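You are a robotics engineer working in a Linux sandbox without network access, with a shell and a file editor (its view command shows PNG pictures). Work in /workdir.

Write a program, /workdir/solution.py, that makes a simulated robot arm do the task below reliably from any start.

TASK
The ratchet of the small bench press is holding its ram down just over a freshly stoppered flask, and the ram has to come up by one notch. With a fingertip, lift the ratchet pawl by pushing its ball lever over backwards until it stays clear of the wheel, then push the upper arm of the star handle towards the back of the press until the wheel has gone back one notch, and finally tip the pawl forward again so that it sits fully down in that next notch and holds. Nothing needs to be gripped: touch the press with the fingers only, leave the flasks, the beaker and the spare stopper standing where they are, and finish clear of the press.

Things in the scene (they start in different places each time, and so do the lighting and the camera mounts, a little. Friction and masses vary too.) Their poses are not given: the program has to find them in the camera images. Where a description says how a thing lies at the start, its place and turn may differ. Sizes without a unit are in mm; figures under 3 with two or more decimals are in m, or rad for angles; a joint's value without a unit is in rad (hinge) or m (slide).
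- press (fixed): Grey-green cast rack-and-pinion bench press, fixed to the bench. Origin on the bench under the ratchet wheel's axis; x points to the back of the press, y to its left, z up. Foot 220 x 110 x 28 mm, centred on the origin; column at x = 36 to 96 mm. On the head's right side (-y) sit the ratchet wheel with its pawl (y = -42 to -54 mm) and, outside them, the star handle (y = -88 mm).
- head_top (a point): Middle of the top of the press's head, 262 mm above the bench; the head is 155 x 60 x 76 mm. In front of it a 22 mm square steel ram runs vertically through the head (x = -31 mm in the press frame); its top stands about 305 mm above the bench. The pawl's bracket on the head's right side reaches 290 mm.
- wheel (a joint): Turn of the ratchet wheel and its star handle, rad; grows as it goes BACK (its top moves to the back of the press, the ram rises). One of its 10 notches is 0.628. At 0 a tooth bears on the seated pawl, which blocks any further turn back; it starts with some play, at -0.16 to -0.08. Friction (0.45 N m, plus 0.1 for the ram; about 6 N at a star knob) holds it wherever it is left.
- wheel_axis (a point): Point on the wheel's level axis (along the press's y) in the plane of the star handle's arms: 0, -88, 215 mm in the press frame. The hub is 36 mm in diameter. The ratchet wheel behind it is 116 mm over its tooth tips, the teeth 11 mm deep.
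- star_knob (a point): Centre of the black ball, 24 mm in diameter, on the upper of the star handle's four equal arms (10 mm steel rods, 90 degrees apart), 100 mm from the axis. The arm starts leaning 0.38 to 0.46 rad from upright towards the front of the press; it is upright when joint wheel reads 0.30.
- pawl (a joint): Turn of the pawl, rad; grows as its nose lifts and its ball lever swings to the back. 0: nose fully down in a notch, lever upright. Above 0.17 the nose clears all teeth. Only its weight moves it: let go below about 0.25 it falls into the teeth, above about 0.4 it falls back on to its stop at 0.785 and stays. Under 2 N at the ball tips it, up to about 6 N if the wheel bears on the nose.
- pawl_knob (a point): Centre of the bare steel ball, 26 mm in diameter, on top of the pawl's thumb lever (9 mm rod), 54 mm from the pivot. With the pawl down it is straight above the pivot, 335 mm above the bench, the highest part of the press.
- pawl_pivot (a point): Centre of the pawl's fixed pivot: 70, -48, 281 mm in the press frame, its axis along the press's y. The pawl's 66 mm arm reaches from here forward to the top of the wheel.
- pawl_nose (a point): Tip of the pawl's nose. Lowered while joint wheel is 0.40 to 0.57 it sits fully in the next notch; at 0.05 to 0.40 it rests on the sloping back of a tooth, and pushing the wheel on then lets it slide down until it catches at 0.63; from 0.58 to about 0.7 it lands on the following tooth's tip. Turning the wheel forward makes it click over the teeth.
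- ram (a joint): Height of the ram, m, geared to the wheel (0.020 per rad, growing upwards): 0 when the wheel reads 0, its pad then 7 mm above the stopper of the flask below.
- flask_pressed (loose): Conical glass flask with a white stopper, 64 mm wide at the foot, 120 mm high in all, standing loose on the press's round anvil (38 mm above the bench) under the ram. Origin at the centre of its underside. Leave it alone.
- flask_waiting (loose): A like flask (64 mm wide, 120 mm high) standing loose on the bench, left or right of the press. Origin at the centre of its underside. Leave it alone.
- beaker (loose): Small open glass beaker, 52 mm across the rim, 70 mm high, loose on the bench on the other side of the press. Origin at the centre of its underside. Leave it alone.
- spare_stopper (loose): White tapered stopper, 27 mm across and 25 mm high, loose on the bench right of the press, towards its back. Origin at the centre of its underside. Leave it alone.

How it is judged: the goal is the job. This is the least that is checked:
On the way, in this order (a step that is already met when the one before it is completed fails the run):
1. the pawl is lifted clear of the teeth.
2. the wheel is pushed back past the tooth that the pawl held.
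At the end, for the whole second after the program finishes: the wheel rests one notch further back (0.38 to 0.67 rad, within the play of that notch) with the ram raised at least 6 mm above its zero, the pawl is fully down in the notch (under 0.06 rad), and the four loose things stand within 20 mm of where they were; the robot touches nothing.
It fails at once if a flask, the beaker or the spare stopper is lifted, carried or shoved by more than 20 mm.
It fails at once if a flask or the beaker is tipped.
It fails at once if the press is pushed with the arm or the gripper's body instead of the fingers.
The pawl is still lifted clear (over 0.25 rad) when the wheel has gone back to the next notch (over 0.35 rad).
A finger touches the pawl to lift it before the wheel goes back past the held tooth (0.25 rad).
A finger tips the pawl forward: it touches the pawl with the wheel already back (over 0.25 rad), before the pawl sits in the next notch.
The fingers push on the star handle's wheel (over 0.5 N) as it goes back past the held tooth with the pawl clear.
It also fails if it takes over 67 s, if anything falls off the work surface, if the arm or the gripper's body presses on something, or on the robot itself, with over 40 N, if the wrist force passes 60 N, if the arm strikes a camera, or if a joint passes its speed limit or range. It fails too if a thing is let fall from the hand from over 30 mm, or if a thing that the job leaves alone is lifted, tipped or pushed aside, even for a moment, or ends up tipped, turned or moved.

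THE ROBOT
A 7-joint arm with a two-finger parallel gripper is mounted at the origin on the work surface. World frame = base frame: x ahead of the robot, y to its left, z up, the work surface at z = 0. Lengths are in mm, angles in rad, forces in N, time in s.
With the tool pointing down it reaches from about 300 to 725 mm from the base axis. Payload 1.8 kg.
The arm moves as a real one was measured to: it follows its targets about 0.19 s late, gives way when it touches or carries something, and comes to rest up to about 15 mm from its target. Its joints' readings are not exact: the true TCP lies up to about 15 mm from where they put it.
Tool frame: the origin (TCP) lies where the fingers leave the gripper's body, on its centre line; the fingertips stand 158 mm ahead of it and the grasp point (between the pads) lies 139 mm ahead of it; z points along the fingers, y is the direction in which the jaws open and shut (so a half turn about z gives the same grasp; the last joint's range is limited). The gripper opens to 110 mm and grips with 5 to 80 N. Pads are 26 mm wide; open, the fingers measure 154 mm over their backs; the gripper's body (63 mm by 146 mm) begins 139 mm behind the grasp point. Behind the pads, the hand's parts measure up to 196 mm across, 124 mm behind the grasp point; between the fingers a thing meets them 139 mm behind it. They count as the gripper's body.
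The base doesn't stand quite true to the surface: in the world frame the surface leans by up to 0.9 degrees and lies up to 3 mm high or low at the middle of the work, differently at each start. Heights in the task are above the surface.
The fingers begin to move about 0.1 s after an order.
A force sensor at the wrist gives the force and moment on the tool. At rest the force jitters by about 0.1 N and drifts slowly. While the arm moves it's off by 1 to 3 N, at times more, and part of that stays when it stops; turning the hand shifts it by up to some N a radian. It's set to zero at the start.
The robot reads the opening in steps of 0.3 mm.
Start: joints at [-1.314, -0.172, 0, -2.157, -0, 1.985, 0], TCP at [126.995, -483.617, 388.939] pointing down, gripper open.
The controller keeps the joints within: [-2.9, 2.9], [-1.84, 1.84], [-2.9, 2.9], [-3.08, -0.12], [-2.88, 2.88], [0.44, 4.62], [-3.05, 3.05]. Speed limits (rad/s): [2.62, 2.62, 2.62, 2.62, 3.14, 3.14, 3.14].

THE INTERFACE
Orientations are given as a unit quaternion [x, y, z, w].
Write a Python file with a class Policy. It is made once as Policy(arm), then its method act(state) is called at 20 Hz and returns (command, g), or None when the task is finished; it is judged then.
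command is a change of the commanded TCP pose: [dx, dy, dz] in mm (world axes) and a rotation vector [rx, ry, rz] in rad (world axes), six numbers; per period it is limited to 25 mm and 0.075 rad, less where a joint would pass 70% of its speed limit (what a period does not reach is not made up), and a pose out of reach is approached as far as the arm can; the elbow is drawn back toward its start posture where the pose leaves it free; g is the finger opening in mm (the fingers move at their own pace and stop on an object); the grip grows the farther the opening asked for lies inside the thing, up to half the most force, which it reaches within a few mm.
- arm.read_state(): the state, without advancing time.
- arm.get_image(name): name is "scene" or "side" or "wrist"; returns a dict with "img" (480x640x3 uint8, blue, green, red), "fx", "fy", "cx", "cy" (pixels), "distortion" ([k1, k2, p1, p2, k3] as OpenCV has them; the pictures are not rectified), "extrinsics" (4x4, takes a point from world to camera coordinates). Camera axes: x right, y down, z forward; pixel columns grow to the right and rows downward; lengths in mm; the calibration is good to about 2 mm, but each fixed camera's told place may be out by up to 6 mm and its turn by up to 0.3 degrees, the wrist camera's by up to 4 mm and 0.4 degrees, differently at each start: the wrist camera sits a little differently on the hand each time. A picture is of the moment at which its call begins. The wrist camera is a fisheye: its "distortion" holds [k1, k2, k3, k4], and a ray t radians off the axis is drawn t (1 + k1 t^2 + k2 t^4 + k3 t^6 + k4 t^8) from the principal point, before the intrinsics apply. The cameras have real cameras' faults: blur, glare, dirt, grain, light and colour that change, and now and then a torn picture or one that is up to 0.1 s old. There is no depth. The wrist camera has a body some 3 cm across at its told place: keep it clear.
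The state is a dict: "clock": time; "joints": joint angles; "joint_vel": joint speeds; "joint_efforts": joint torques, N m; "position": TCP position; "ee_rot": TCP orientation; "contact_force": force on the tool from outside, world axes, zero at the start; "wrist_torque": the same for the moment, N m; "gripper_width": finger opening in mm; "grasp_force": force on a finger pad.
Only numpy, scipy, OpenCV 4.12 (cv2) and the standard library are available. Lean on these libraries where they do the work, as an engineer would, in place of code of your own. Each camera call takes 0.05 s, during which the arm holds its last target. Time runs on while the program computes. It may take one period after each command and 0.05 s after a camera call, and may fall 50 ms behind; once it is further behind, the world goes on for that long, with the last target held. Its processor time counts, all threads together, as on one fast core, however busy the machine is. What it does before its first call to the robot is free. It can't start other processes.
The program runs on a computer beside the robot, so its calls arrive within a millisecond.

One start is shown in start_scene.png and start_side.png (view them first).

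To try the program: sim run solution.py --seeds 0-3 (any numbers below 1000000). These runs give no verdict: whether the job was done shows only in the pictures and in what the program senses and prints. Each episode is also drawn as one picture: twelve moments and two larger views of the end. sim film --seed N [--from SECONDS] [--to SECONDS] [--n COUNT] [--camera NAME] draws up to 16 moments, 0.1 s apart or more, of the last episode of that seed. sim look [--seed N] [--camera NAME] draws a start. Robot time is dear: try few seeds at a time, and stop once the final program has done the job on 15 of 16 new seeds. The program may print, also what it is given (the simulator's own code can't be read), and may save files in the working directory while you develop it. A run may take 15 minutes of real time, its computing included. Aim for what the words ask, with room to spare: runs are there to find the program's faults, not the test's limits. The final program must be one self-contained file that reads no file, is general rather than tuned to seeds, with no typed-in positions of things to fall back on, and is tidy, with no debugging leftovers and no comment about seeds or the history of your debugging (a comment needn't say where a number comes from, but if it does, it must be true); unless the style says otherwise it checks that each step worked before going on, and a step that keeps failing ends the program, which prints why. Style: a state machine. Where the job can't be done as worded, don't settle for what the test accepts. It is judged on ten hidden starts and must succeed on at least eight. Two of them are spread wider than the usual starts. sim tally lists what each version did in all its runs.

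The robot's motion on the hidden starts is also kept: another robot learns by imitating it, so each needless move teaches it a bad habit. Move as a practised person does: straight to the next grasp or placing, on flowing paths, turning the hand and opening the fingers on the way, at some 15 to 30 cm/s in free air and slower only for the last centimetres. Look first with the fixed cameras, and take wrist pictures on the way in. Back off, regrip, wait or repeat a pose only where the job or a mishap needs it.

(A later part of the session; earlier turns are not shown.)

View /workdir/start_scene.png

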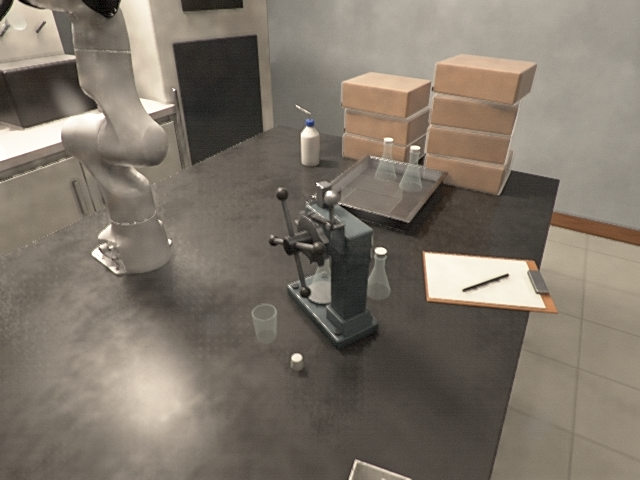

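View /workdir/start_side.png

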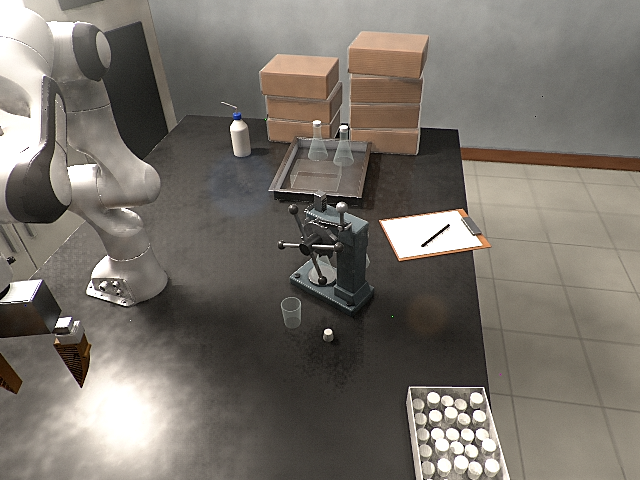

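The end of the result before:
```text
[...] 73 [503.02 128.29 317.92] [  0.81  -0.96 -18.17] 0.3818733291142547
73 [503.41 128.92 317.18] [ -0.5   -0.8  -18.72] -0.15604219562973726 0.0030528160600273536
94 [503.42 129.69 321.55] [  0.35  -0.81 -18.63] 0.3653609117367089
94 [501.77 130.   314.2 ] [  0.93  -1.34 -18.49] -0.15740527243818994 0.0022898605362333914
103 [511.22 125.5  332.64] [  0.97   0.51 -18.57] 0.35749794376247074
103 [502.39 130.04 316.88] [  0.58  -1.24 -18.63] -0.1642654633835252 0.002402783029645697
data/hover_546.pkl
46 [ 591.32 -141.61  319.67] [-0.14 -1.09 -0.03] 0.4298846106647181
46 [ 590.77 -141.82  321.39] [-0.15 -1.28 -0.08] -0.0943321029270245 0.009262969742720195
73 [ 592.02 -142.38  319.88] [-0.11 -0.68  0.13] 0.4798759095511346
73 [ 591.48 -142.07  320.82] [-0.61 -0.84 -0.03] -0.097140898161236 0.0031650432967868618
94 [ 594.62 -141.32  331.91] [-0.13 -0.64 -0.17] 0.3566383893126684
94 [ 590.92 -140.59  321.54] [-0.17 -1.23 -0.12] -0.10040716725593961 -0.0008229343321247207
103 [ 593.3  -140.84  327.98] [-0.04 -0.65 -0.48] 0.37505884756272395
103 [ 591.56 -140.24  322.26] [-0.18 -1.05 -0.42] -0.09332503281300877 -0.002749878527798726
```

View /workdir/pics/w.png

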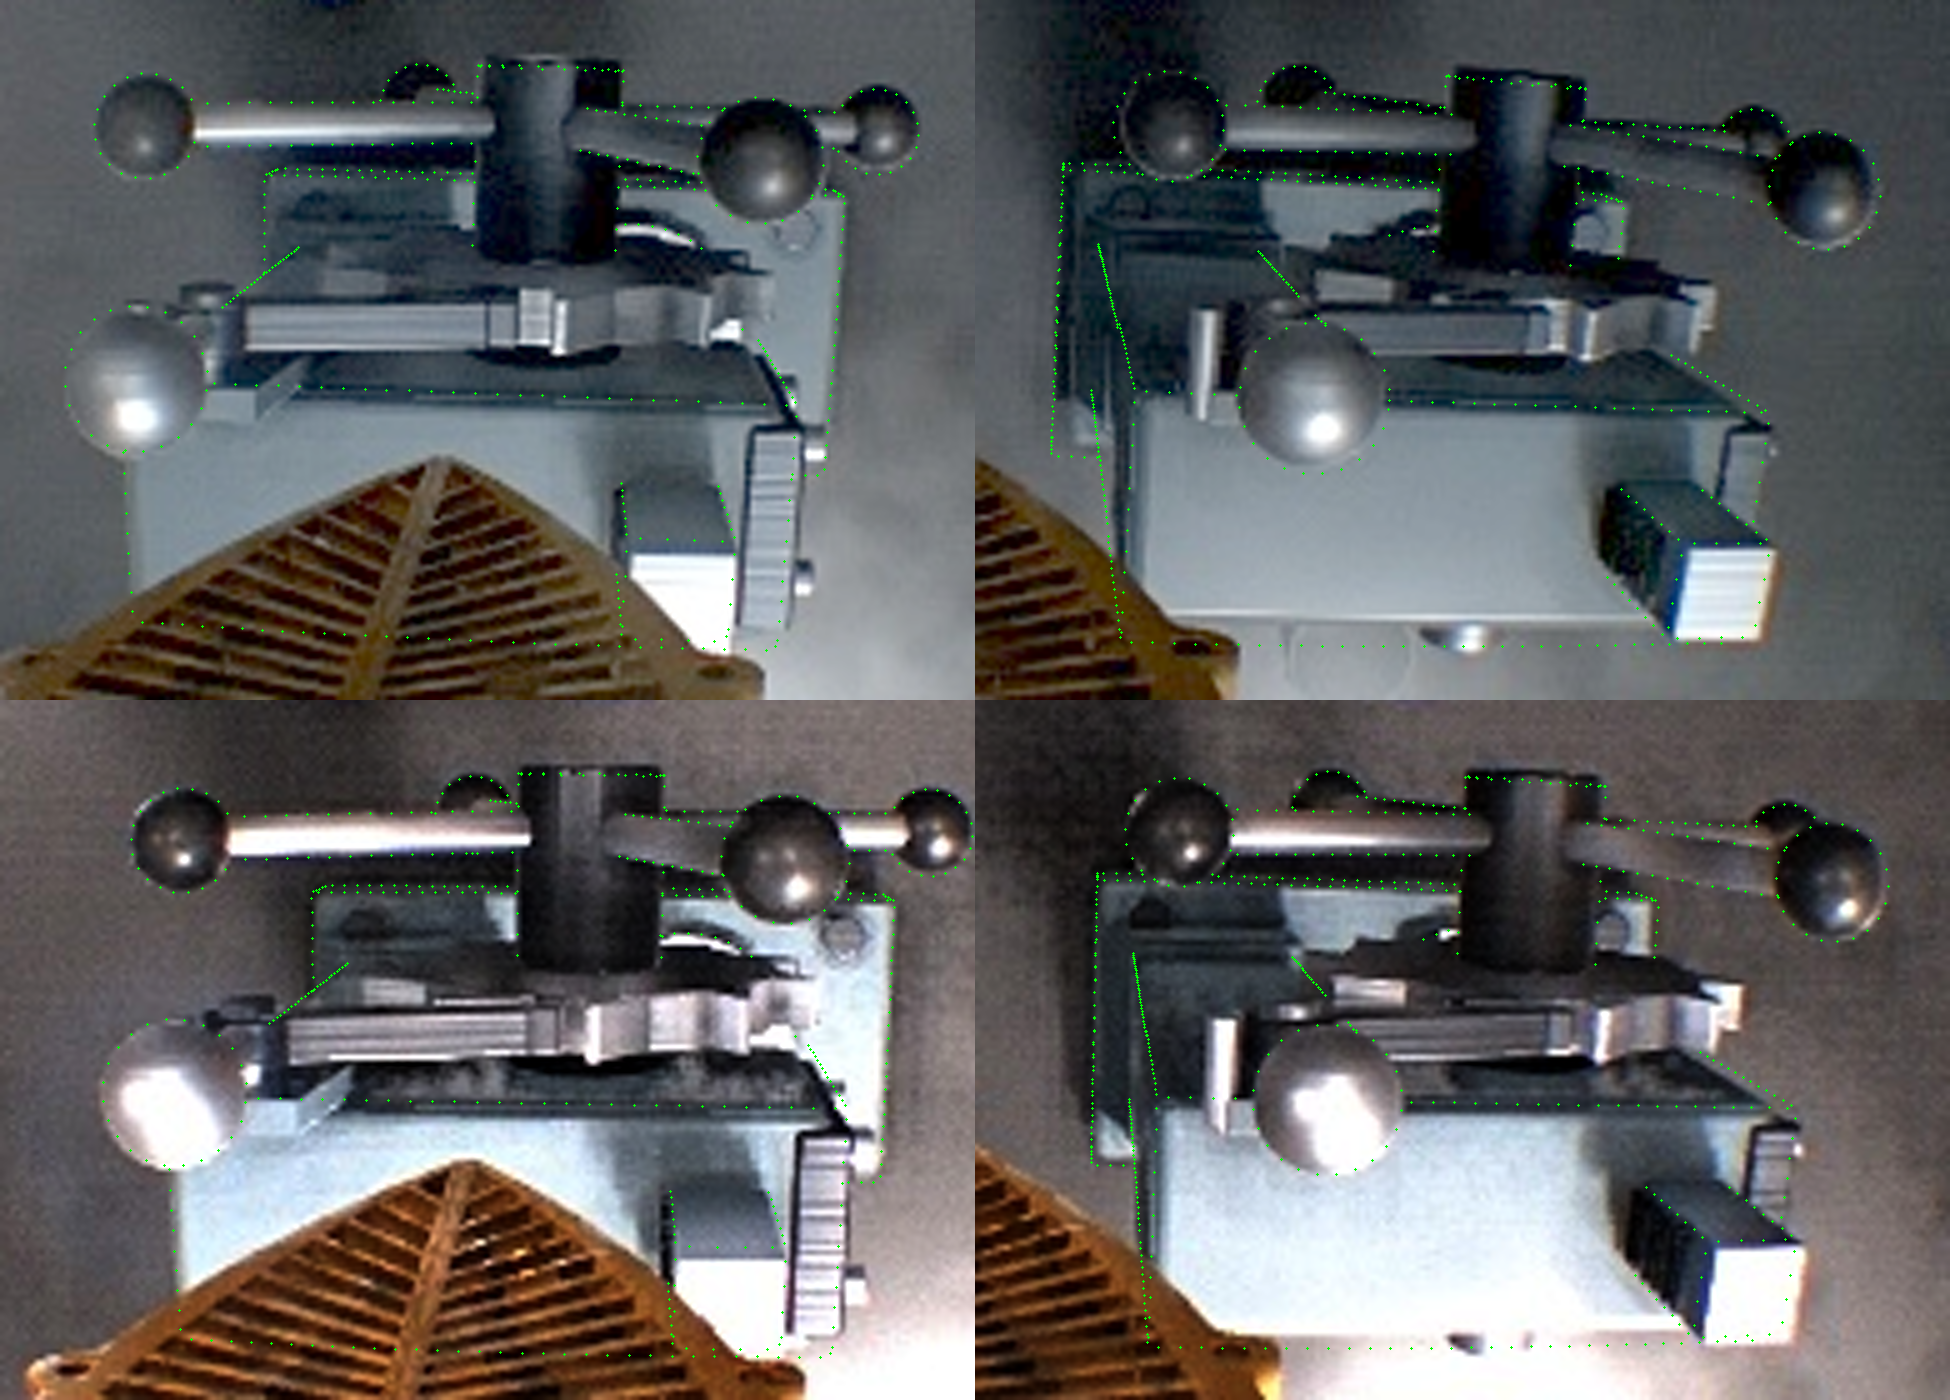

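```bash
cd /workdir; python3 - <<'E'
s=open('solution.py').read()
def rep(a,b):
    global s
    assert s.count(a)==1,a
    s=s.replace(a,b)
def between(a,b,new):
    global s
    i=s.index(a);j=s.index(b,i);s=s[:i]+new+s[j:]
rep("HEAD = np.array([(-59, -30, 186), (96, 30, 262)], float)","HEAD = np.array([(-51, -27, 186), (94, 27, 262)], float)     # inside its chamfers and front cover")
rep("(-20, 11, 305)","(-20, 11, 308)")
rep("[0.0, -102, 215]","[0.0, -104, 215]")
between("class Lever:","STAR = Lever",'''class Lever:
    """Evenly spaced rods with balls on their ends that turn about the press's y axis."""

    def __init__(self, pivot, arms, length, ball_radius, rod_radius, upright):
        self.pivot, self.arms, self.length = np.array(pivot, float), arms, length
        self.ball_radius, self.rod_radius, self.upright = ball_radius, rod_radius, upright

    def spokes(self, angles):
        """The arms' directions for each joint angle (... x arms x 3), the upper arm first."""
        lean = np.add.outer(angles, np.arange(self.arms) * 2 * np.pi / self.arms - self.upright)
        return np.stack([np.sin(lean), 0 * lean, np.cos(lean)], -1)

    def balls(self, angle):
        return self.pivot + self.length * self.spokes(angle)

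    def edges(self, angles, eye, step):
        """The outline seen from eye for each joint angle (angles x n x 6)."""
        out = self.spokes(angles)[:, :, None]
        axis = self.pivot + np.arange(20.0, self.length - self.ball_radius, step)[:, None] * out
        side = self.rod_radius * unit(np.cross(out, eye - self.pivot))
        along = np.broadcast_to(out, axis.shape)
        balls = self.pivot + self.length * out
        parts = [np.concatenate([axis + s * side, along], -1) for s in (-1, 1)]
        parts.append(circle_edge(balls, unit(eye - balls), self.ball_radius, step / 1.5))
        return np.concatenate(parts, 2).reshape(len(angles), -1, 6)


''')
rep("Lever((0, -88, 215), 100.0","Lever((0, -88, 215), 4, 100.0")
rep("Lever((70, -48, 281), 54.0","Lever((70, -48, 281), 1, 54.0")
between("def spoke(angle)","class Pose","")
rep("return np.hstack([centre + radius * (cos * u + sin * v), cos * v - sin * u])","return np.concatenate([centre + radius * (cos * u + sin * v), cos * v - sin * u], -1)")
between("def lever_balls","def hidden","")
rep('''    groups, rods, balls = [np.vstack(body)], [ANVIL, HUB, RATCHET], []
''','''    body = np.vstack(body)
    end_on = np.abs((unit(eye - body[:, :3]) * body[:, 3:]).sum(1)) > 0.9
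    groups, rods, balls = [body[~end_on]], [ANVIL, HUB, RATCHET], []
''')
rep('''lever_edges(lever, angle, eye, step))
        for ball in lever_balls(lever, angle):''','''lever.edges([angle], eye, lever_step)[0])
        for ball in lever.balls(angle):''')
rep("def press_edges(eye, wheel, pawl, step):","def press_edges(eye, wheel, pawl, step, lever_step):")
rep("0.0, 16.0)","0.0, 16.0, 14.0)")
rep("wheel, pawl, 5.0)","wheel, pawl, 9.0, 3.0)")
s=s.replace("wheel, pawl, 7.0)","wheel, pawl, 10.0, 5.0)")
rep('''        eye = pose.to_local(view.eye)
        edges = [lever_edges(lever, angle, eye, 7.0 if lever is STAR else 3.0) for angle in angles]
        pixels, normals = view.draw(pose, np.vstack(edges))
''','''        edges = lever.edges(angles, pose.to_local(view.eye), 2.5 * lever.arms)
        pixels, normals = view.draw(pose, edges.reshape(-1, 6))
''')
rep("Returns them and the match.","Returns the pose, wheel and pawl.")
rep("[8.0] * 3 + [0.006, 0.006, 0.02, 0.01, 0.02]","[8.0] * 3 + [0.012, 0.012, 0.02, 0.01, 0.02]")
between("# Motion","\n\ndef unit",'''# Motion
TRAVEL_SPEED, HOP_SPEED, NEAR_SPEED, PUSH_SPEED = 290.0, 190.0, 100.0, 55.0
ACCELERATION = 600.0
ARM_DELAY, ARM_SMOOTHING = 0.13, 0.11       # how the arm follows its targets
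TRIM_RATE, TRIM_LIMIT = 2.5, 25.0           # integral correction of the fingertip's place
HEADROOM = 24.0             # of the fingertip over the pawl's ball, the press's highest part
RUN_UP = 13.0               # gap between finger and ball where a push begins
OVERLAP = 14.0              # how far the fingertip reaches past the ball's centre as a push ends
FORCE_LIMIT = 20.0

# Vision: least matches that count as having seen a thing
SEARCH_MATCH, SIGHT_MATCH, LEVER_MATCH, FINGER_MATCH = 0.13, 0.24, 0.12, 0.3
SIGHT_RANGE = 260.0         # wrist pictures are taken this near the work

# Job
WHEEL_START, WHEEL_PAST_TOOTH, WHEEL_GOAL = -0.12, 0.10, 0.485
WHEEL_READY = (0.425, 0.55)     # safely inside the range where the pawl drops fully
WHEEL_IN_NOTCH = (0.39, 0.66)
PAWL_PUSHED_BACK, PAWL_PUSHED_FORWARD = 0.52, 0.11
PAWL_STAYS_UP, PAWL_SEATED, PAWL_STOP = 0.45, 0.06, 0.785
MAX_TRIES = 3
TIME_LIMIT = 55.0
''')
s+='''

# ---------------------------------------------------------------- motion

class Path:
    """A timed path from rest to rest through waypoints, with rounded corners.

    Each waypoint is (point, top speed on the way to it, length over which its corner is rounded).
    """

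    def __init__(self, start, waypoints):
        corners = np.array([start] + [w[0] for w in waypoints])
        legs = np.linalg.norm(np.diff(corners, axis=0), axis=1)
        heading = unit(np.diff(corners, axis=0))
        points, limits, marks = [corners[0]], [0.0], []
        for k, (corner, speed, rounding) in enumerate(waypoints):
            last = k + 1 == len(waypoints)
            cut = 0.0 if last else min(rounding, 0.5 * legs[k], 0.5 * legs[k + 1])
            entry = corner - cut * heading[k]
            count = int(np.linalg.norm(entry - points[-1]))
            piece = list(np.linspace(points[-1], entry, count + 1)[1:])
            marks.append(len(points) + count - 1)
            if cut > 0.5:
                u = np.linspace(0, 1, int(cut) + 3)[1:, None]
                piece += list((1 - u) ** 2 * entry + 2 * u * (1 - u) * corner
                              + u ** 2 * (corner + cut * heading[k + 1]))
            points += piece
            limits += [speed] * len(piece)
        self.points = np.array(points)
        steps = np.diff(self.points, axis=0)
        lengths = np.linalg.norm(steps, axis=1)
        bend = np.linalg.norm(np.diff(unit(steps), axis=0), axis=1) / (lengths[1:] + 1e-6)
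        speeds = np.minimum(limits, np.r_[0.0, np.sqrt(ACCELERATION / (bend + 1e-6)), 0.0])
        distance = np.r_[0.0, np.cumsum(lengths)]
        speeds = np.sqrt((speeds ** 2 + 2 * ACCELERATION * np.abs(distance[:, None] - distance)).min(1))
        self.times = np.r_[0.0, np.cumsum(2 * lengths / (speeds[1:] + speeds[:-1] + 1e-6))]
        self.arrivals = self.times[marks]
        self.duration = self.times[-1]

    def at(self, time):
        return np.array([np.interp(time, self.times, column) for column in self.points.T])


class Hand:
    """Turns fingertip targets into commands, and trims away the arm's sag and friction."""

    def __init__(self, state):
        self.command = Pose(Rotation.from_quat(state["ee_rot"]), state["position"])
        self.trim = np.zeros(3)
        self.sense(state)
        self.let_go()

    def sense(self, state):
        self.clock, self.force = state["clock"], np.asarray(state["contact_force"])
        self.pose = Pose(Rotation.from_quat(state["ee_rot"]), state["position"])
        self.tip = self.pose.to_world(FINGER_LENGTH * EZ)

    def let_go(self):
        """Take the fingertip's present place as its target."""
        self.target, self.expected, self.trim = self.tip, self.tip, np.zeros(3)
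        self.history = deque([(self.clock, self.tip)], maxlen=12)

    def steer(self, target, turn):
        """The command that moves the fingertip to target with the tool turned as given."""
        dt = min(self.clock - self.history[-1][0], 0.15)
        for moment in np.linspace(self.clock - dt, self.clock, 5)[1:] - ARM_DELAY:
            due = next((p for t, p in reversed(self.history) if t <= moment), self.history[0][1])
            self.expected = self.expected + (due - self.expected) * (1 - np.exp(-dt / 4 / ARM_SMOOTHING))
        lag = np.linalg.norm(self.target - self.expected)
        self.trim += TRIM_RATE * dt * (self.expected - self.tip) / (1 + (lag / 35.0) ** 2)
        self.trim = limited(self.trim, TRIM_LIMIT)
        self.target = target
        self.history.append((self.clock, target))

        rotvec = limited((turn * self.command.turn.inv()).as_rotvec(), MAX_TURN)
        turn = Rotation.from_rotvec(rotvec) * self.command.turn
        step = limited(target + self.trim - turn.apply(FINGER_LENGTH * EZ) - self.command.place, MAX_STEP)
        self.command = Pose(turn, self.command.place + step)
        return np.r_[step, rotvec], FINGER_GAP


def tool_turn(press, point):
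    """Tool turn in the press frame for working at a point of it.

    The fingers point down with their flat sides to the back and front; the wrist camera is at
    the back. They lean away from the robot as far as reaching the point needs.
    """
    outward = press.to_world(point) * (1, 1, 0)
    lean = max(np.linalg.norm(outward) - UPRIGHT_REACH, 0.0) / REACH_PER_RAD
    axis = press.turn.apply(np.cross(unit(outward), EZ), inverse=True)
    return Rotation.from_rotvec(lean * axis) * Rotation.from_rotvec(np.pi * EX)


def push_points(lever, start, end, turn):
    """Fingertip places that roll the lever's upper ball from one angle to another."""
    face, _, finger = turn.as_matrix().T
    angles = np.linspace(start, end, 2 + int(abs(end - start) / 0.2))
    overlap = OVERLAP + lever.ball_radius * np.abs(end - angles)
    standoff = np.sign(end - start) * (lever.ball_radius + FINGER_HALF_WIDTH)
    return lever.balls(angles)[:, 0] - standoff * face + overlap[:, None] * finger


# ---------------------------------------------------------------- the job

class State(Enum):
    LOOK = auto()
    LIFT_PAWL = auto()
    TURN_WHEEL = auto()
    DROP_PAWL = auto()
    WITHDRAW = auto()
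    DONE = auto()


class Failure(Exception):
    """The job cannot go on; the message says why."""


class Policy:
    def __init__(self, arm):
        self.arm = arm
        self.hand = None
        self.press = None               # the pose that paths are followed in
        self.level_turn = None          # the press's turn by the fixed cameras
        self.fixed_poses = []           # the press's pose as each fixed camera has it
        self.sightings = deque(maxlen=5)
        self.camera_offset = np.zeros(3)
        self.wheel, self.pawl, self.pawl_zero = WHEEL_START, 0.0, 0.0
        self.wheel_aim = WHEEL_GOAL
        self.last_push = None           # (lever, sense) while the finger is still at a ball
        self.tries = Counter()
        self.commands = self.run()

    def act(self, state):
        if self.hand is None:
            self.hand = Hand(state)
        self.hand.sense(state)
        return next(self.commands, None)

    def run(self):
        """The state machine. Each state yields commands and returns the state that follows it."""
        handlers = {State.LOOK: self.look, State.LIFT_PAWL: self.lift_pawl, State.TURN_WHEEL: self.turn_wheel,
                    State.DROP_PAWL: self.drop_pawl, State.WITHDRAW: self.withdraw}
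        state = State.LOOK
        try:
            while state is not State.DONE:
                self.tries[state] += 1
                if state is not State.WITHDRAW and self.tries[state] > MAX_TRIES:
                    raise Failure(f"no success in {MAX_TRIES} tries")
                if self.hand.clock > TIME_LIMIT:
                    raise Failure("out of time")
                state = yield from handlers[state]()
            print(f"Done: wheel at {self.wheel:.2f} rad, pawl at {self.pawl:.2f} rad.")
        except Failure as failure:
            print(f"Giving up in {state.name}: {failure} (wheel {self.wheel:.2f}, pawl {self.pawl:.2f}).")
            if self.last_push:
                yield from self.move_clear()

    # States

    def look(self):
        views = self.fixed_views()
        pose, match = search_press(views)
        if match < SEARCH_MATCH:
            print("The fixed cameras do not show the press.")
            yield np.zeros(6), self.arm.read_state()["gripper_width"]
            return State.LOOK
        fits = [fit_press(view, pose, WHEEL_START, 0.0, [8, 8, 5, 0.006, 0.006, 0.05, 0.03, 0.001], 3)
                for view in views]
        self.fixed_poses = [fit[0] for fit in fits]
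        self.wheel = np.mean([fit[1] for fit in fits])
        self.pawl_zero, _ = read_lever(views, self.fixed_poses, PAWL, np.arange(-0.05, 0.051, 0.01))
        self.level_turn = Rotation.from_rotvec(np.mean([p.turn.as_rotvec() for p in self.fixed_poses], 0) * EZ)
        self.press = Pose(self.level_turn, np.mean([p.place for p in self.fixed_poses], 0) * (1, 1, 0))
        self.calibrate_wrist_camera()
        return State.LIFT_PAWL

    def lift_pawl(self):
        aim = PAWL_PUSHED_BACK + 0.08 * (self.tries[State.LIFT_PAWL] - 1)
        yield from self.push(PAWL, self.pawl, aim)
        return self.check()

    def turn_wheel(self):
        sense = np.sign(WHEEL_GOAL - self.wheel)
        yield from self.push(STAR, self.wheel_aim - sense * abs(WHEEL_GOAL - self.wheel)
                             if self.tries[State.TURN_WHEEL] > 1 else self.wheel, self.wheel_aim)
        state = self.check()
        if abs(WHEEL_GOAL - self.wheel) < 0.2:
            self.wheel_aim += WHEEL_GOAL - self.wheel
        return state

    def drop_pawl(self):
        aim = PAWL_PUSHED_FORWARD - 0.06 * (self.tries[State.DROP_PAWL] - 1)
        yield from self.push(PAWL, max(self.pawl, aim + 0.05), aim)
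        return State.WITHDRAW

    def withdraw(self):
        yield from self.move_clear()
        return self.check()

    def check(self):
        """Read the wheel and the pawl from the fixed cameras and choose the next state."""
        for _ in range(MAX_TRIES):
            views = self.fixed_views()
            wheel, wheel_match = read_lever(views, self.fixed_poses, STAR, np.arange(-0.3, 1.0, 0.0125))
            pawl, pawl_match = read_lever(views, self.fixed_poses, PAWL, np.arange(-0.08, 0.88, 0.0125))
            if min(wheel_match, pawl_match) > LEVER_MATCH:
                break
        else:
            raise Failure("the fixed cameras do not show the wheel and the pawl")
        self.wheel, self.pawl = wheel, min(pawl - self.pawl_zero, PAWL_STOP)

        if self.pawl < PAWL_SEATED and WHEEL_IN_NOTCH[0] < self.wheel < WHEEL_IN_NOTCH[1]:
            return State.WITHDRAW if self.last_push else State.DONE
        if WHEEL_READY[0] < self.wheel < WHEEL_READY[1]:
            return State.DROP_PAWL
        return State.TURN_WHEEL if self.pawl > PAWL_STAYS_UP else State.LIFT_PAWL

    # Looking

    def fixed_views(self):
        return [View(self.arm.get_image(name)) for name in ("scene", "side")]

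    def calibrate_wrist_camera(self):
        """Find the wrist camera's place on the hand while the fingers are still open."""
        for _ in range(MAX_TRIES):
            state = self.arm.read_state()
            self.hand.sense(state)
            view = View(self.arm.get_image("wrist"), fisheye=True)
            offset, match = wrist_camera_offset(view, self.hand.pose, state["gripper_width"])
            if match > FINGER_MATCH and np.linalg.norm(offset) < 8.0:
                self.camera_offset = offset
                return
        print("The wrist camera does not show the pads clearly; using its told place.")

    def take_sighting(self):
        hand = self.hand.pose
        view = View(self.arm.get_image("wrist"), fisheye=True)
        view.eye = view.eye + hand.turn.apply(self.camera_offset)
        centre = self.press.to_world(WORK_CENTRE)
        guess = Pose(self.level_turn, centre - self.level_turn.apply(WORK_CENTRE))
        pose, match = sight_press(view, hand, guess, self.wheel, self.pawl)
        if match > SIGHT_MATCH:
            self.sightings.append(np.r_[pose.to_world(WORK_CENTRE), pose.turn.as_rotvec()])

    def ease_to_sightings(self, share):
        """Move the working pose of the press a share of the way to the recent sightings' median."""
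        if len(self.sightings) >= 3:
            seen = np.median(self.sightings, axis=0)
            centre = self.press.to_world(WORK_CENTRE)
            rotvec = (Rotation.from_rotvec(seen[3:]) * self.press.turn.inv()).as_rotvec()
            self.press = self.press.moved(share * (seen[:3] - centre), share * rotvec, centre)

    # Moving

    def back_off(self):
        """The fingertip's target in the press frame, and the waypoints that take it off the last ball."""
        here = self.press.to_local(self.hand.target)
        if self.last_push is None:
            return here, []
        return here, [(here + (-9.0 * self.last_push[1], 0.0, 5.0), NEAR_SPEED, 10.0)]

    def push(self, lever, start, end):
        """Go over the press to a lever's ball and push it from one angle to another, in one movement."""
        sense = np.sign(end - start)
        turn = tool_turn(self.press, lever.balls(max(start, end))[0] - sense * 30.0 * EX)
        points = push_points(lever, start, end, turn)
        if lever is STAR and self.last_push == (lever, sense) and abs(end - start) < 0.2:
            here = self.press.to_local(self.hand.target)
            yield from self.follow(Path(here, [(here + points[-1] - points[0], PUSH_SPEED, 0.0)]), turn, sense=sense)
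            return
        run_up = points[0] - sense * RUN_UP * turn.apply(EX)
        height = PAWL.balls(self.pawl)[0, 2] + PAWL.ball_radius + HEADROOM
        here, route = self.back_off()
        above = np.array([run_up[0] - 5.0 * sense, run_up[1], height])
        if np.linalg.norm(above - here) > SIGHT_RANGE:
            inbound = unit((above - here) * (1, 1, 0))
            route.append((above - 170.0 * inbound + 20.0 * EZ, TRAVEL_SPEED, 80.0))
        elif here[2] < height:
            rise = route[-1][0] if route else here
            route.append((np.array([rise[0], rise[1], height]), HOP_SPEED, 28.0))
        route.append((above, HOP_SPEED, 28.0))
        descent = len(route) - 1
        route.append((run_up, NEAR_SPEED, 10.0))
        route += [(point, PUSH_SPEED, 5.0) for point in points]
        path = Path(here, route)
        self.last_push = (lever, sense)
        yield from self.follow(path, turn, path.arrivals[descent], path.arrivals[descent + 1], sense)

    def move_clear(self):
        here, route = self.back_off()
        clear = np.array([here[0], here[1], PAWL.balls(0.0)[0, 2] + 65.0])
        self.last_push = None
        turn = self.press.turn.inv() * self.hand.command.turn
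        yield from self.follow(Path(here, route + [(clear, HOP_SPEED, 0.0)]), turn)

    def follow(self, path, turn, descent=0.0, run_up=0.0, sense=0.0):
        """Follow a path and wait for the arm to arrive. Stops short if the force gets too high.

        The hand has its new turn (press frame) by the time descent, and goes no further before the
        wrist camera has seen the press. Wrist pictures are taken up to the time run_up.
        sense is the direction along the press's x in which the path ends pushing, if it does.
        """
        hand = self.hand
        turning = Slerp([0, 1], Rotation.concatenate([self.press.turn.inv() * hand.command.turn, turn]))
        hand.sense(self.arm.read_state())
        began, waited = hand.clock, 0.0
        while True:
            near = np.linalg.norm(self.press.to_local(hand.tip) - WORK_CENTRE) < SIGHT_RANGE
            looking = near and hand.clock - began < run_up
            if looking:
                self.take_sighting()
                self.ease_to_sightings(0.4)
                hand.sense(self.arm.read_state())
            time = hand.clock - began + (PERIOD if looking else PERIOD / 2)
            if descent and time > descent and len(self.sightings) < 3:
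                began, waited, time = began + time - descent, waited + time - descent, descent
                if waited > 3.0:
                    raise Failure("the wrist camera does not show the press")
            if sense and np.linalg.norm(hand.force) > FORCE_LIMIT:
                print("The finger is blocked; stopping the push.")
                hand.let_go()
                return
            target = self.press.to_world(path.at(time))
            if time > path.duration:
                miss = self.press.turn.apply(target - hand.tip, inverse=True)
                arrived = sense * miss[0] < 1.5 if sense else np.linalg.norm(miss) < 8.0
                if arrived or time > path.duration + 1.0:
                    return
            share = min(time / descent, 1.0) if descent else 1.0
            yield hand.steer(target, self.press.turn * turning(share * share * (3 - 2 * share)))
'''
rep("from collections import deque","from collections import Counter, deque")
rep('''class Pose:''','''def limited(v, length):
    return v * min(1.0, length / (np.linalg.norm(v) + 1e-9))


class Pose:''')
rep("WHEEL_START, WHEEL_PAST_TOOTH, WHEEL_GOAL = -0.12, 0.10, 0.485","WHEEL_START, WHEEL_GOAL = -0.12, 0.485")
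open('solution.py','w').write(s)
E
cat > dev_tail.py <<'E'

import pickle as _pk
np.set_printoptions(suppress=True,precision=2,linewidth=200)
_Base=Policy
_sp=sight_press; _rl=read_lever; _L=dict(log=[],sight=[],read=[],shots=[],fixed=[])
def sight_press(view,hand,pose,w,p):
    q,m=_sp(view,hand,pose,w,p)
    _L['sight'].append((_L['t'],q.to_world(WORK_CENTRE),q.turn.as_rotvec(),m,q.to_local(hand.to_world(158*EZ))))
    return q,m
def read_lever(v,p,l,a):
    r=_rl(v,p,l,a);print('  read',round(_L['t'],2),'star' if l is STAR else 'pawl',np.array(r));return r
class _Arm:
    def __init__(s,a): s.a=a
    def read_state(s): return s.a.read_state()
    def get_image(s,n):
        st=s.a.read_state();r=s.a.get_image(n);_L['t']=st['clock']
        _L['shots'].append((n,st,r));return r
class Policy(_Base):
    def __init__(s,arm): super().__init__(_Arm(arm))
    def act(s,st):
        _L['t']=st['clock']
        r=super().act(st);h=s.hand
        if s.press is not None:
            _L['log'].append(dict(t=h.clock,tip=s.press.to_local(h.tip),exp=s.press.to_local(h.expected),tgt=s.press.to_local(h.target),trim=s.press.turn.inv().apply(h.trim),f=s.press.turn.inv().apply(h.force),q=st['joints'],c=s.press.to_world(WORK_CENTRE),wtip=h.tip,wcmd=h.command.to_world(158*EZ)))
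        if r is None:
            name='data/run_%d_%d.pkl'%tuple(s.fixed_poses[0].place[:2])
            print(name,'yaw',np.degrees(s.level_turn.as_rotvec()[2]).round(),'r',np.linalg.norm(s.press.place).round(),'cam',s.camera_offset,dict((k.name,v) for k,v in s.tries.items()),'t',h.clock)
            for n,_,q in _L['shots']: q['img']=cv2.imencode('.jpg',q['img'],[1,95])[1]
            _pk.dump(_L,open(name,'wb'))
        return r
E
cat > show.py <<'E'
import pickle,sys,numpy as np
np.set_printoptions(suppress=True,precision=1,linewidth=220,floatmode='fixed',sign=' ')
L=pickle.load(open(sys.argv[1],'rb'))
for s in L['sight']: print('S %.2f'%s[0],s[1],np.degrees(s[2]),'%.2f'%s[3],s[4])
t=-1
for l in L['log']:
    if l['t']-t>.095 and l['t']>2.5: t=l['t'];print('%.2f'%t,'tip',l['tip'],'err',l['tip']-l['exp'],'trim',l['trim'],'F',l['f'],'q4 %.2f'%l['q'][3])
E
cat solution.py dev_tail.py > dev.py; sim run dev.py --seeds 0; python3 show.py data/run_*
```

```text
seed 0: ran (13.68 s, 0.33 s of it while the program computed)
  peaks (forces smoothed over 0.04 s; joint_speed as a share of its limit): {'wrist_N': 7.06, 'joint_speed': 0.34}
  printed:
      read 0.05 pawl [0.   0.44]
      read 4.43 star [-0.1   0.41]
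      read 4.43 pawl [0.57 0.26]
      read 8.13 star [0.48 0.38]
      read 8.13 pawl [0.79 0.37]
      read 12.33 star [0.51 0.38]
      read 12.33 pawl [-0.01  0.44]
    Done: wheel at 0.51 rad, pawl at -0.01 rad.
    data/run_543_-70.pkl yaw 1.0 r 560.0 cam [ 2.16 -0.99  1.3 ] {'LOOK': 1, 'LIFT_PAWL': 1, 'TURN_WHEEL': 1, 'DROP_PAWL': 1, 'WITHDRAW': 1} t 12.2833
seed 0 drawn, picture: /workdir/pics/film_19_0.png
1 run
S 2.18 [ 589.6 -142.6  322.0] [-0.9 -0.5  0.8] 0.35 [-171.2 -182.8  356.3]
S 2.28 [ 589.9 -143.6  321.0] [-0.1 -0.5  1.0] 0.35 [-150.9 -163.5  368.0]
S 2.38 [ 589.8 -143.4  320.9] [-0.5 -0.5  0.6] 0.39 [-131.1 -149.9  373.1]
S 2.48 [ 590.3 -143.6  320.2] [-0.2 -0.8  0.7] 0.41 [-112.8 -134.1  377.9]
S 2.58 [ 591.1 -143.7  319.8] [-0.2 -0.7  0.4] 0.44 [ -93.2 -119.5  379.2]
S 2.68 [ 590.5 -143.5  319.3] [-0.6 -0.7  0.4] 0.39 [ -71.1 -105.0  379.9]
S 2.78 [ 590.7 -144.8  321.0] [-0.0 -0.9  0.4] 0.42 [-50.0 -89.2 378.4]
S 2.88 [ 593.6 -143.9  313.4] [-0.3 -0.5 -0.6] 0.39 [-32.9 -79.6 383.8]
S 2.98 [ 592.7 -144.8  324.2] [-0.3 -0.3  0.1] 0.47 [-15.0 -67.3 370.4]
S 3.08 [ 594.0 -145.0  326.6] [-0.2  1.0  0.7] 0.41 [ -2.3 -57.8 364.0]
S 3.18 [ 592.4 -144.9  326.2] [-0.1 -0.4  0.3] 0.44 [ 11.2 -51.5 360.1]
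S 3.28 [ 591.9 -144.5  324.8] [-0.3 -0.5  0.3] 0.49 [ 17.5 -47.9 353.4]
S 3.38 [ 592.2 -144.5  324.8] [-0.2 -0.5  0.0] 0.52 [ 20.8 -46.6 343.7]
S 4.48 [ 592.3 -144.6  323.8] [ 0.0  0.0  0.6] 0.00 [ 74.5 -48.7 313.3]
S 4.58 [ 592.3 -144.7  324.2] [ 0.0  0.0  0.6] 0.00 [ 76.1 -49.1 311.8]
S 4.68 [ 592.4 -144.7  324.4] [ 0.0  0.0  0.6] 0.00 [ 76.0 -49.4 311.6]
S 4.78 [ 592.4 -144.8  324.6] [ 0.0  0.0  0.6] 0.00 [ 74.7 -50.1 312.4]
S 4.88 [ 592.0 -143.1  320.7] [-0.3 -0.4  0.1] 0.55 [ 72.0 -52.5 319.4]
S 4.98 [ 590.8 -143.1  324.6] [-0.3 -0.3 -0.1] 0.49 [ 69.4 -52.9 323.6]
S 5.08 [ 592.4 -143.5  321.4] [-0.2 -0.5 -0.1] 0.55 [ 64.5 -52.6 339.6]
S 5.18 [ 593.1 -144.1  323.4] [-0.1 -0.3  0.1] 0.50 [ 59.8 -52.6 351.6]
S 5.28 [ 593.1 -144.2  323.1] [-0.1 -0.1  0.0] 0.46 [ 53.8 -54.6 362.7]
S 5.38 [ 593.6 -144.3  324.7] [-0.3 -0.1  0.3] 0.45 [ 45.8 -58.2 368.0]
S 5.48 [ 593.4 -144.9  326.0] [-0.3 -0.1  0.5] 0.43 [ 32.7 -61.1 368.6]
S 5.58 [ 592.1 -144.6  324.6] [-0.3 -0.2  0.3] 0.44 [ 15.7 -65.5 369.4]
S 5.68 [ 592.6 -144.9  323.1] [-0.2  0.2 -0.2] 0.44 [ -5.1 -70.6 370.1]
S 5.78 [ 591.7 -145.2  322.7] [-0.2 -0.2  0.0] 0.47 [-24.0 -75.9 370.7]
S 5.88 [ 591.4 -145.4  321.3] [-0.2 -0.3 -0.2] 0.46 [-43.3 -81.4 372.1]
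S 5.98 [ 590.9 -145.5  320.9] [-0.2 -0.5 -0.1] 0.48 [-59.7 -85.6 371.6]
S 6.08 [ 590.9 -145.5  320.7] [-0.1 -0.6 -0.1] 0.50 [-71.7 -87.7 367.2]
S 6.18 [ 590.7 -145.3  321.0] [-0.2 -0.7  0.0] 0.51 [-78.2 -88.0 357.0]
S 6.28 [ 590.9 -145.1  319.4] [-0.1 -0.8  0.0] 0.50 [-80.9 -87.2 344.8]
S 6.38 [ 590.3 -144.8  320.5] [-0.1 -0.8  0.1] 0.52 [-80.8 -87.2 328.3]
S 6.48 [ 590.7 -144.7  320.8] [-0.0 -0.6  0.1] 0.54 [-81.0 -87.6 313.5]
S 8.18 [ 591.4 -143.9  321.2] [-0.2 -0.4 -0.0] 0.57 [ -2.9 -85.9 299.9]
S 8.28 [ 591.1 -144.0  321.4] [-0.2 -0.3 -0.1] 0.57 [ -1.1 -85.9 299.4]
S 8.38 [ 591.2 -144.3  322.0] [-0.2 -0.3 -0.1] 0.56 [ -1.2 -85.9 298.8]
S 8.48 [ 591.3 -144.0  321.1] [-0.2 -0.3 -0.1] 0.55 [ -1.8 -87.0 299.7]
S 8.58 [ 591.1 -143.8  321.0] [-0.2 -0.3 -0.1] 0.54 [ -2.3 -89.0 300.4]
S 8.68 [ 591.0 -143.9  321.1] [-0.2 -0.4 -0.0] 0.56 [ -2.6 -91.5 304.7]
S 8.78 [ 591.6 -143.9  321.2] [-0.2 -0.0 -0.0] 0.55 [ -2.7 -94.2 315.6]
S 8.88 [ 591.2 -144.0  321.2] [-0.3 -0.2  0.0] 0.57 [ -0.2 -95.1 332.3]
S 8.98 [ 591.4 -144.1  320.4] [-0.3 -0.0  0.1] 0.57 [  2.5 -93.7 348.4]
S 9.08 [ 591.3 -144.2  320.6] [-0.3 -0.4  0.1] 0.53 [  8.1 -89.6 359.3]
S 9.18 [ 592.5 -144.1  320.9] [-0.2  0.4  0.2] 0.54 [ 15.7 -83.3 363.9]
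S 9.28 [ 591.6 -143.9  322.3] [-0.4 -0.4 -0.2] 0.52 [ 31.6 -76.3 363.0]
S 9.38 [ 591.4 -142.5  319.6] [-0.4 -0.5 -1.0] 0.48 [ 48.9 -70.8 362.9]
S 9.48 [ 593.0 -143.8  323.3] [-0.3 -0.2 -0.1] 0.56 [ 64.8 -64.2 355.8]
S 9.58 [ 591.5 -144.0  320.8] [ 0.0  0.0  0.6] 0.00 [ 84.1 -60.1 355.8]
S 9.68 [ 591.5 -144.0  320.8] [ 0.0  0.0  0.6] 0.00 [100.1 -57.1 354.2]
S 9.78 [ 591.6 -143.9  320.8] [ 0.0  0.0  0.6] 0.00 [113.9 -55.0 353.4]
S 9.88 [ 591.6 -143.9  320.9] [ 0.0  0.0  0.6] 0.00 [126.5 -53.4 351.3]
S 9.98 [ 591.6 -143.9  320.9] [ 0.0  0.0  0.6] 0.00 [136.8 -52.3 344.8]
S 10.08 [ 591.6 -143.9  320.9] [ 0.0  0.0  0.6] 0.00 [141.3 -51.4 333.7]
2.53 tip [-101.2 -132.0  378.7] err [-9.3 -0.3 -0.4] trim [-1.3  0.2  2.0] F [-5.4 -1.5  0.4] q4 -1.84
2.63 tip [ -80.9 -114.4  379.0] err [-10.2   0.9  -1.3] trim [-0.2  0.1  2.2] F [-3.1 -1.3 -0.1] q4 -1.80
2.73 tip [-59.8 -98.8 379.1] err [-7.8  4.3 -1.4] trim [ 0.8 -0.4  2.3] F [-2.1 -0.1 -1.5] q4 -1.76
2.83 tip [-39.2 -85.3 378.3] err [-3.8  6.9 -1.5] trim [ 1.3 -1.3  2.5] F [-2.2 -0.0  0.2] q4 -1.71
2.93 tip [-20.6 -73.7 376.3] err [-0.8  7.7 -2.0] trim [ 1.4 -2.3  2.8] F [-2.2 -0.4  0.1] q4 -1.66
3.03 tip [ -4.6 -63.9 373.7] err [ 0.4  6.6 -2.7] trim [ 1.3 -3.2  3.2] F [-1.8 -1.6  1.3] q4 -1.61
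3.13 tip [  7.8 -55.6 369.1] err [ 1.0  5.3 -2.9] trim [ 1.1 -4.1  3.6] F [-2.0 -0.8  0.4] q4 -1.57
3.23 tip [ 15.2 -49.7 360.8] err [-0.6  4.2 -2.6] trim [ 1.2 -4.8  4.1] F [-1.4 -1.3  0.3] q4 -1.55
3.33 tip [ 19.0 -46.9 350.2] err [-3.1  3.2 -1.9] trim [ 1.8 -5.5  4.5] F [-2.4 -1.1 -0.6] q4 -1.53
3.43 tip [ 22.5 -46.6 340.5] err [-3.4  2.0 -1.3] trim [ 2.5 -5.9  4.7] F [-2.8 -0.8  0.3] q4 -1.53
3.53 tip [ 26.2 -48.0 333.1] err [-1.9  0.1  0.4] trim [ 3.0 -6.0  4.7] F [-2.1 -0.9 -0.8] q4 -1.53
3.63 tip [ 29.5 -49.7 326.3] err [-0.5 -1.6  2.1] trim [ 3.1 -5.7  4.4] F [-3.1 -1.6 -1.3] q4 -1.54
3.73 tip [ 32.4 -50.6 320.7] err [-0.8 -2.6  2.2] trim [ 3.3 -5.2  3.9] F [-2.6 -1.6 -0.1] q4 -1.54
3.83 tip [ 35.2 -50.4 316.6] err [-2.9 -2.4  0.6] trim [ 3.8 -4.6  3.7] F [-2.5 -1.7 -0.2] q4 -1.54
3.93 tip [ 38.8 -49.2 314.9] err [-4.5 -1.2 -0.4] trim [ 4.8 -4.2  3.7] F [-3.4 -0.9 -0.9] q4 -1.53
4.03 tip [ 44.8 -48.2 315.3] err [-3.9 -0.2  0.0] trim [ 5.7 -4.1  3.7] F [-4.6 -0.8  0.2] q4 -1.51
4.13 tip [ 52.1 -48.0 316.3] err [-2.1 -0.0  0.8] trim [ 6.3 -4.1  3.6] F [-2.7 -2.6 -0.0] q4 -1.48
4.23 tip [ 59.9 -48.0 316.6] err [ 0.3 -0.0  1.3] trim [ 6.4 -4.1  3.3] F [-2.7 -1.7  0.4] q4 -1.46
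4.33 tip [ 67.4 -48.2 315.8] err [ 2.5 -0.2  1.1] trim [ 5.9 -4.1  3.1] F [-2.8 -1.2  0.0] q4 -1.43
4.53 tip [ 75.4 -48.7 312.0] err [ 6.1 -0.7 -1.7] trim [ 3.6 -3.8  3.7] F [-2.2 -1.0 -0.5] q4 -1.42
4.63 tip [ 76.2 -48.9 311.2] err [ 6.1 -1.0 -2.1] trim [ 2.1 -3.5  4.2] F [-2.1 -1.0 -0.2] q4 -1.40
4.73 tip [ 75.5 -49.4 311.6] err [ 6.3 -1.5 -2.4] trim [ 0.6 -3.2  4.8] F [-2.2 -1.3  0.0] q4 -1.40
4.83 tip [ 73.4 -50.4 313.4] err [ 7.5 -2.5 -3.4] trim [-1.0 -2.6  5.5] F [-2.2 -1.3 -1.0] q4 -1.40
4.93 tip [ 70.0 -51.4 318.6] err [ 6.4 -3.3 -3.9] trim [-2.3 -2.0  6.3] F [-1.8 -0.7 -1.1] q4 -1.39
5.03 tip [ 66.5 -51.6 329.4] err [ 3.8 -3.5 -3.4] trim [-2.9 -1.4  6.9] F [-1.9 -1.6 -1.2] q4 -1.38
5.13 tip [ 63.0 -52.1 343.6] err [ 2.0 -3.2 -0.8] trim [-3.3 -0.7  7.0] F [-3.2 -1.4 -1.0] q4 -1.35
5.23 tip [ 58.3 -53.6 356.7] err [ 1.7 -3.4  2.6] trim [-3.6 -0.1  6.5] F [-1.6 -1.5  0.9] q4 -1.33
5.33 tip [ 51.6 -56.9 366.2] err [ 3.7 -4.4  6.0] trim [-4.2  0.6  5.6] F [-1.8 -1.0  0.6] q4 -1.33
5.43 tip [ 41.4 -60.4 370.6] err [ 7.2 -4.6  8.0] trim [-5.2  1.3  4.5] F [-1.2 -1.0  0.7] q4 -1.34
5.53 tip [ 24.8 -64.0 371.0] err [ 7.2 -4.0  7.7] trim [-6.2  1.8  3.4] F [-1.0 -1.2  1.0] q4 -1.38
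5.63 tip [  4.9 -68.4 369.8] err [ 4.7 -3.8  6.9] trim [-6.8  2.3  2.5] F [-2.9 -0.4  0.1] q4 -1.44
5.73 tip [-15.3 -73.7 369.1] err [ 2.3 -4.3  6.5] trim [-7.1  2.8  1.7] F [-1.1 -1.7  1.2] q4 -1.50
5.83 tip [-35.4 -79.1 368.9] err [ 0.0 -4.8  6.2] trim [-7.1  3.5  0.9] F [-2.0 -2.0 -0.1] q4 -1.57
5.93 tip [-53.8 -84.0 369.0] err [-2.3 -4.8  6.1] trim [-6.7  4.3 -0.2] F [-2.0 -1.1  1.4] q4 -1.64
6.03 tip [-68.2 -87.3 366.7] err [-4.4 -4.2  6.3] trim [-5.9  5.1 -1.3] F [-3.3 -1.5  1.2] q4 -1.70
6.13 tip [-77.2 -88.4 360.3] err [-5.1 -2.8  5.9] trim [-5.0  5.6 -2.4] F [-4.2 -1.6  1.2] q4 -1.75
6.23 tip [-81.0 -87.8 348.7] err [-5.0 -0.9  3.7] trim [-4.1  5.7 -3.1] F [-4.1 -1.7  0.9] q4 -1.81
6.33 tip [-82.0 -87.1 334.2] err [-4.4  0.4 -0.5] trim [-3.2  5.7 -3.0] F [-3.7 -1.6  0.9] q4 -1.86
6.43 tip [-81.6 -87.1 319.7] err [-3.6  0.6 -4.6] trim [-2.6  5.6 -2.1] F [-3.6 -1.3 -0.5] q4 -1.90
6.53 tip [-81.2 -87.3 307.0] err [-3.3  0.6 -6.9] trim [-1.9  5.4 -0.8] F [-3.6 -1.9 -0.1] q4 -1.94
6.63 tip [-80.9 -87.4 296.4] err [-3.3  0.5 -6.9] trim [-1.3  5.3  0.5] F [-2.9 -1.2 -0.4] q4 -1.98
6.73 tip [-80.3 -87.2 289.0] err [-4.1  0.8 -5.5] trim [-0.5  5.2  1.8] F [-2.8 -1.5 -0.6] q4 -2.00
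6.83 tip [-78.5 -86.4 286.2] err [-5.8  1.6 -3.4] trim [ 0.8  4.9  2.7] F [-2.5 -1.4  0.2] q4 -2.00
6.93 tip [-75.3 -85.3 285.7] err [-7.4  2.7 -2.1] trim [ 2.4  4.3  3.3] F [-2.9 -1.0  0.2] q4 -2.00
7.03 tip [-71.1 -84.3 286.9] err [-8.3  3.7 -1.0] trim [ 4.2  3.5  3.6] F [-2.6 -1.7 -0.2] q4 -1.99
7.13 tip [-64.4 -84.3 289.7] err [-6.6  3.7  0.3] trim [ 5.8  2.7  3.6] F [-3.3 -0.8  0.7] q4 -1.97
7.23 tip [-60.9 -84.4 291.0] err [-8.2  3.6 -0.2] trim [ 7.5  1.8  3.6] F [-8.7 -0.4  0.8] q4 -1.95
7.33 tip [-59.1 -84.6 291.7] err [-11.5   3.4  -1.4] trim [ 9.9  1.1  3.8] F [-9.3 -0.2  0.9] q4 -1.94
7.43 tip [-55.0 -84.7 293.5] err [-12.7   3.3  -1.1] trim [ 12.7   0.3   4.1] F [-9.5  0.4  1.1] q4 -1.91
7.53 tip [-48.8 -84.6 295.9] err [-11.8   3.4  -0.1] trim [15.5 -0.4  4.2] F [-9.1  0.0  1.5] q4 -1.89
7.63 tip [-40.9 -84.6 298.3] err [-9.3  3.4  1.1] trim [17.7 -1.2  4.0] F [-9.3 -0.2  1.8] q4 -1.86
7.73 tip [-32.3 -84.5 300.0] err [-6.1  3.5  1.9] trim [19.3 -2.0  3.6] F [-8.8  0.3  1.5] q4 -1.82
7.83 tip [-24.0 -84.4 300.7] err [-3.2  3.6  2.1] trim [20.2 -2.8  3.2] F [-8.8  0.3  3.3] q4 -1.79
7.93 tip [-15.8 -84.4 301.4] err [-0.5  3.6  2.5] trim [20.4 -3.6  2.6] F [-8.4  1.2  2.9] q4 -1.76
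8.03 tip [ -8.8 -84.4 301.1] err [ 1.9  3.6  2.0] trim [20.1 -4.5  2.1] F [-8.0  0.3  2.8] q4 -1.74
8.23 tip [ -1.5 -84.8 300.2] err [ 6.0  3.3  0.8] trim [17.9 -5.8  1.8] F [-7.6  1.4  3.6] q4 -1.73
8.33 tip [ -0.8 -85.0 300.2] err [ 6.1  3.3  0.8] trim [16.3 -6.6  1.6] F [-7.4  1.0  3.0] q4 -1.71
8.43 tip [ -1.2 -85.8 300.0] err [ 6.9  2.7  0.1] trim [14.7 -7.2  1.6] F [-7.1  1.7  1.5] q4 -1.71
8.53 tip [ -1.9 -87.4 300.0] err [ 9.7  1.3 -2.3] trim [12.6 -7.5  2.1] F [-5.6  1.6 -0.5] q4 -1.71
8.63 tip [ -2.5 -89.8 301.7] err [11.4 -1.2 -6.2] trim [10.4 -7.3  3.3] F [-4.1 -1.1 -2.6] q4 -1.71
8.73 tip [ -2.7 -92.7 309.3] err [12.3 -4.2 -8.9] trim [ 8.3 -6.6  4.8] F [-2.7 -1.2 -1.4] q4 -1.70
8.83 tip [ -1.2 -94.9 323.9] err [13.3 -6.7 -7.1] trim [ 5.9 -5.4  6.1] F [-2.9 -1.6 -1.3] q4 -1.68
8.93 tip [  1.2 -94.8 340.6] err [12.4 -7.6 -1.5] trim [ 3.5 -3.9  6.4] F [-4.6 -1.7  0.9] q4 -1.65
9.03 tip [  5.1 -92.2 353.9] err [ 9.0 -6.8  4.2] trim [ 2.0 -2.8  5.7] F [-3.6 -2.6  2.1] q4 -1.62
9.13 tip [ 12.2 -87.0 362.0] err [ 3.7 -4.6  8.4] trim [ 1.5 -2.2  4.5] F [-3.7 -2.0  1.2] q4 -1.59
9.23 tip [ 24.0 -79.9 364.6] err [-0.1 -1.3  9.4] trim [ 1.5 -2.0  3.3] F [-4.0 -1.2  0.1] q4 -1.56
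9.33 tip [ 39.8 -72.5 363.1] err [-1.8  2.0  7.2] trim [ 1.7 -2.2  2.4] F [-2.8 -1.2 -0.5] q4 -1.52
9.43 tip [ 57.4 -66.5 360.0] err [-2.4  3.7  3.7] trim [ 2.0 -2.7  1.9] F [-3.0 -0.5  0.5] q4 -1.46
9.53 tip [ 75.5 -61.8 356.7] err [-2.6  4.1  0.5] trim [ 2.4 -3.2  1.8] F [-2.2 -1.1 -1.0] q4 -1.40
9.63 tip [ 92.7 -58.1 354.5] err [-3.9  3.4 -1.7] trim [ 2.9 -3.7  2.0] F [-1.2 -1.6 -0.1] q4 -1.32
9.73 tip [107.4 -55.4 353.3] err [-7.2  1.9 -2.7] trim [ 4.0 -3.9  2.5] F [-2.4 -1.2 -0.4] q4 -1.24
9.83 tip [120.5 -53.3 352.2] err [-9.2  0.3 -2.0] trim [ 5.6 -4.0  2.8] F [-2.3 -0.9  0.8] q4 -1.15
9.93 tip [132.1 -51.8 348.2] err [-8.2 -0.7 -1.2] trim [ 7.1 -3.9  3.0] F [-3.0 -0.6  0.5] q4 -1.07
10.03 tip [139.7 -50.6 339.1] err [-6.8 -1.2 -1.6] trim [ 8.4 -3.6  3.4] F [-1.2  0.1 -0.3] q4 -1.02
10.13 tip [142.4 -50.0 327.4] err [-6.4 -1.3 -3.1] trim [ 9.7 -3.4  4.0] F [-2.2 -0.7 -1.6] q4 -1.01
10.23 tip [146.0 -50.3 318.0] err [-3.4 -1.9 -2.5] trim [10.5 -3.1  4.5] F [-3.3 -0.8 -0.1] q4 -1.02
10.33 tip [148.9 -50.4 309.8] err [ 0.1 -2.1 -0.8] trim [10.6 -2.6  4.7] F [-2.2 -1.4 -0.7] q4 -1.03
10.43 tip [150.4 -50.4 302.9] err [ 3.9 -2.1 -0.9] trim [10.0 -2.2  4.9] F [-1.8 -1.0 -0.3] q4 -1.05
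10.53 tip [149.7 -50.9 298.2] err [ 7.7 -2.6 -2.3] trim [ 8.4 -1.6  5.4] F [-1.8 -1.4 -0.6] q4 -1.08
10.63 tip [146.1 -51.4 297.6] err [ 8.9 -3.2 -2.7] trim [ 6.4 -0.9  6.0] F [-1.6 -2.0 -0.7] q4 -1.11
10.73 tip [140.7 -51.7 301.4] err [ 7.8 -3.5 -1.0] trim [ 4.5 -0.1  6.3] F [-1.9 -1.8 -0.5] q4 -1.13
10.83 tip [134.7 -51.9 307.8] err [ 5.9 -3.7  2.2] trim [ 3.0  0.7  6.0] F [-2.7 -1.7 -0.5] q4 -1.15
10.93 tip [128.8 -51.9 314.3] err [ 4.2 -3.7  5.3] trim [ 2.0  1.6  5.0] F [-1.6 -2.1 -0.2] q4 -1.18
11.03 tip [122.8 -51.9 319.4] err [ 2.5 -3.7  7.2] trim [ 1.3  2.4  3.5] F [-1.9 -1.8  0.5] q4 -1.21
11.13 tip [116.4 -51.6 322.4] err [ 0.7 -3.5  7.1] trim [ 1.1  3.2  1.8] F [-2.6 -1.7  0.3] q4 -1.23
11.23 tip [110.2 -51.3 323.4] err [-0.8 -3.1  5.4] trim [ 1.2  3.9  0.5] F [-2.7 -0.6  0.1] q4 -1.26
11.33 tip [104.6 -50.9 323.4] err [-2.0 -2.7  3.2] trim [ 1.6  4.6 -0.4] F [-3.2 -1.4 -0.2] q4 -1.29
11.43 tip [100.8 -50.4 322.7] err [-3.5 -2.2  1.4] trim [ 2.4  5.2 -0.9] F [-2.6 -1.3 -0.5] q4 -1.31
11.53 tip [ 99.0 -49.8 321.6] err [-4.4 -1.6 -0.2] trim [ 3.4  5.7 -0.9] F [-2.9 -1.4 -0.1] q4 -1.33
11.63 tip [ 98.7 -49.1 321.0] err [-5.5 -0.9 -1.7] trim [ 4.6  5.9 -0.6] F [-2.7 -1.5  0.3] q4 -1.33
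11.73 tip [ 99.5 -48.2 321.9] err [-7.9 -0.1 -3.4] trim [ 6.3  6.0  0.1] F [-2.0 -1.6 -0.7] q4 -1.33
11.83 tip [102.0 -47.8 326.4] err [-7.4  0.3 -4.3] trim [ 7.7  6.0  0.8] F [-2.7 -1.5 -1.2] q4 -1.32
11.93 tip [102.9 -47.7 336.1] err [-6.4  0.5 -4.2] trim [ 8.7  5.9  1.4] F [-1.2 -1.9 -1.2] q4 -1.29
12.03 tip [101.5 -47.7 351.9] err [-6.4  0.4 -2.7] trim [ 9.5  5.8  1.9] F [-2.6 -2.1 -1.6] q4 -1.24
12.13 tip [ 99.5 -47.9 371.2] err [-6.6  0.3  0.6] trim [ 10.5   5.8   1.9] F [-2.3 -1.4 -0.5] q4 -1.17
12.23 tip [ 97.9 -48.0 388.8] err [-6.7  0.1  4.7] trim [ 11.8   5.8   1.2] F [-2.9 -1.0  1.4] q4 -1.11
```

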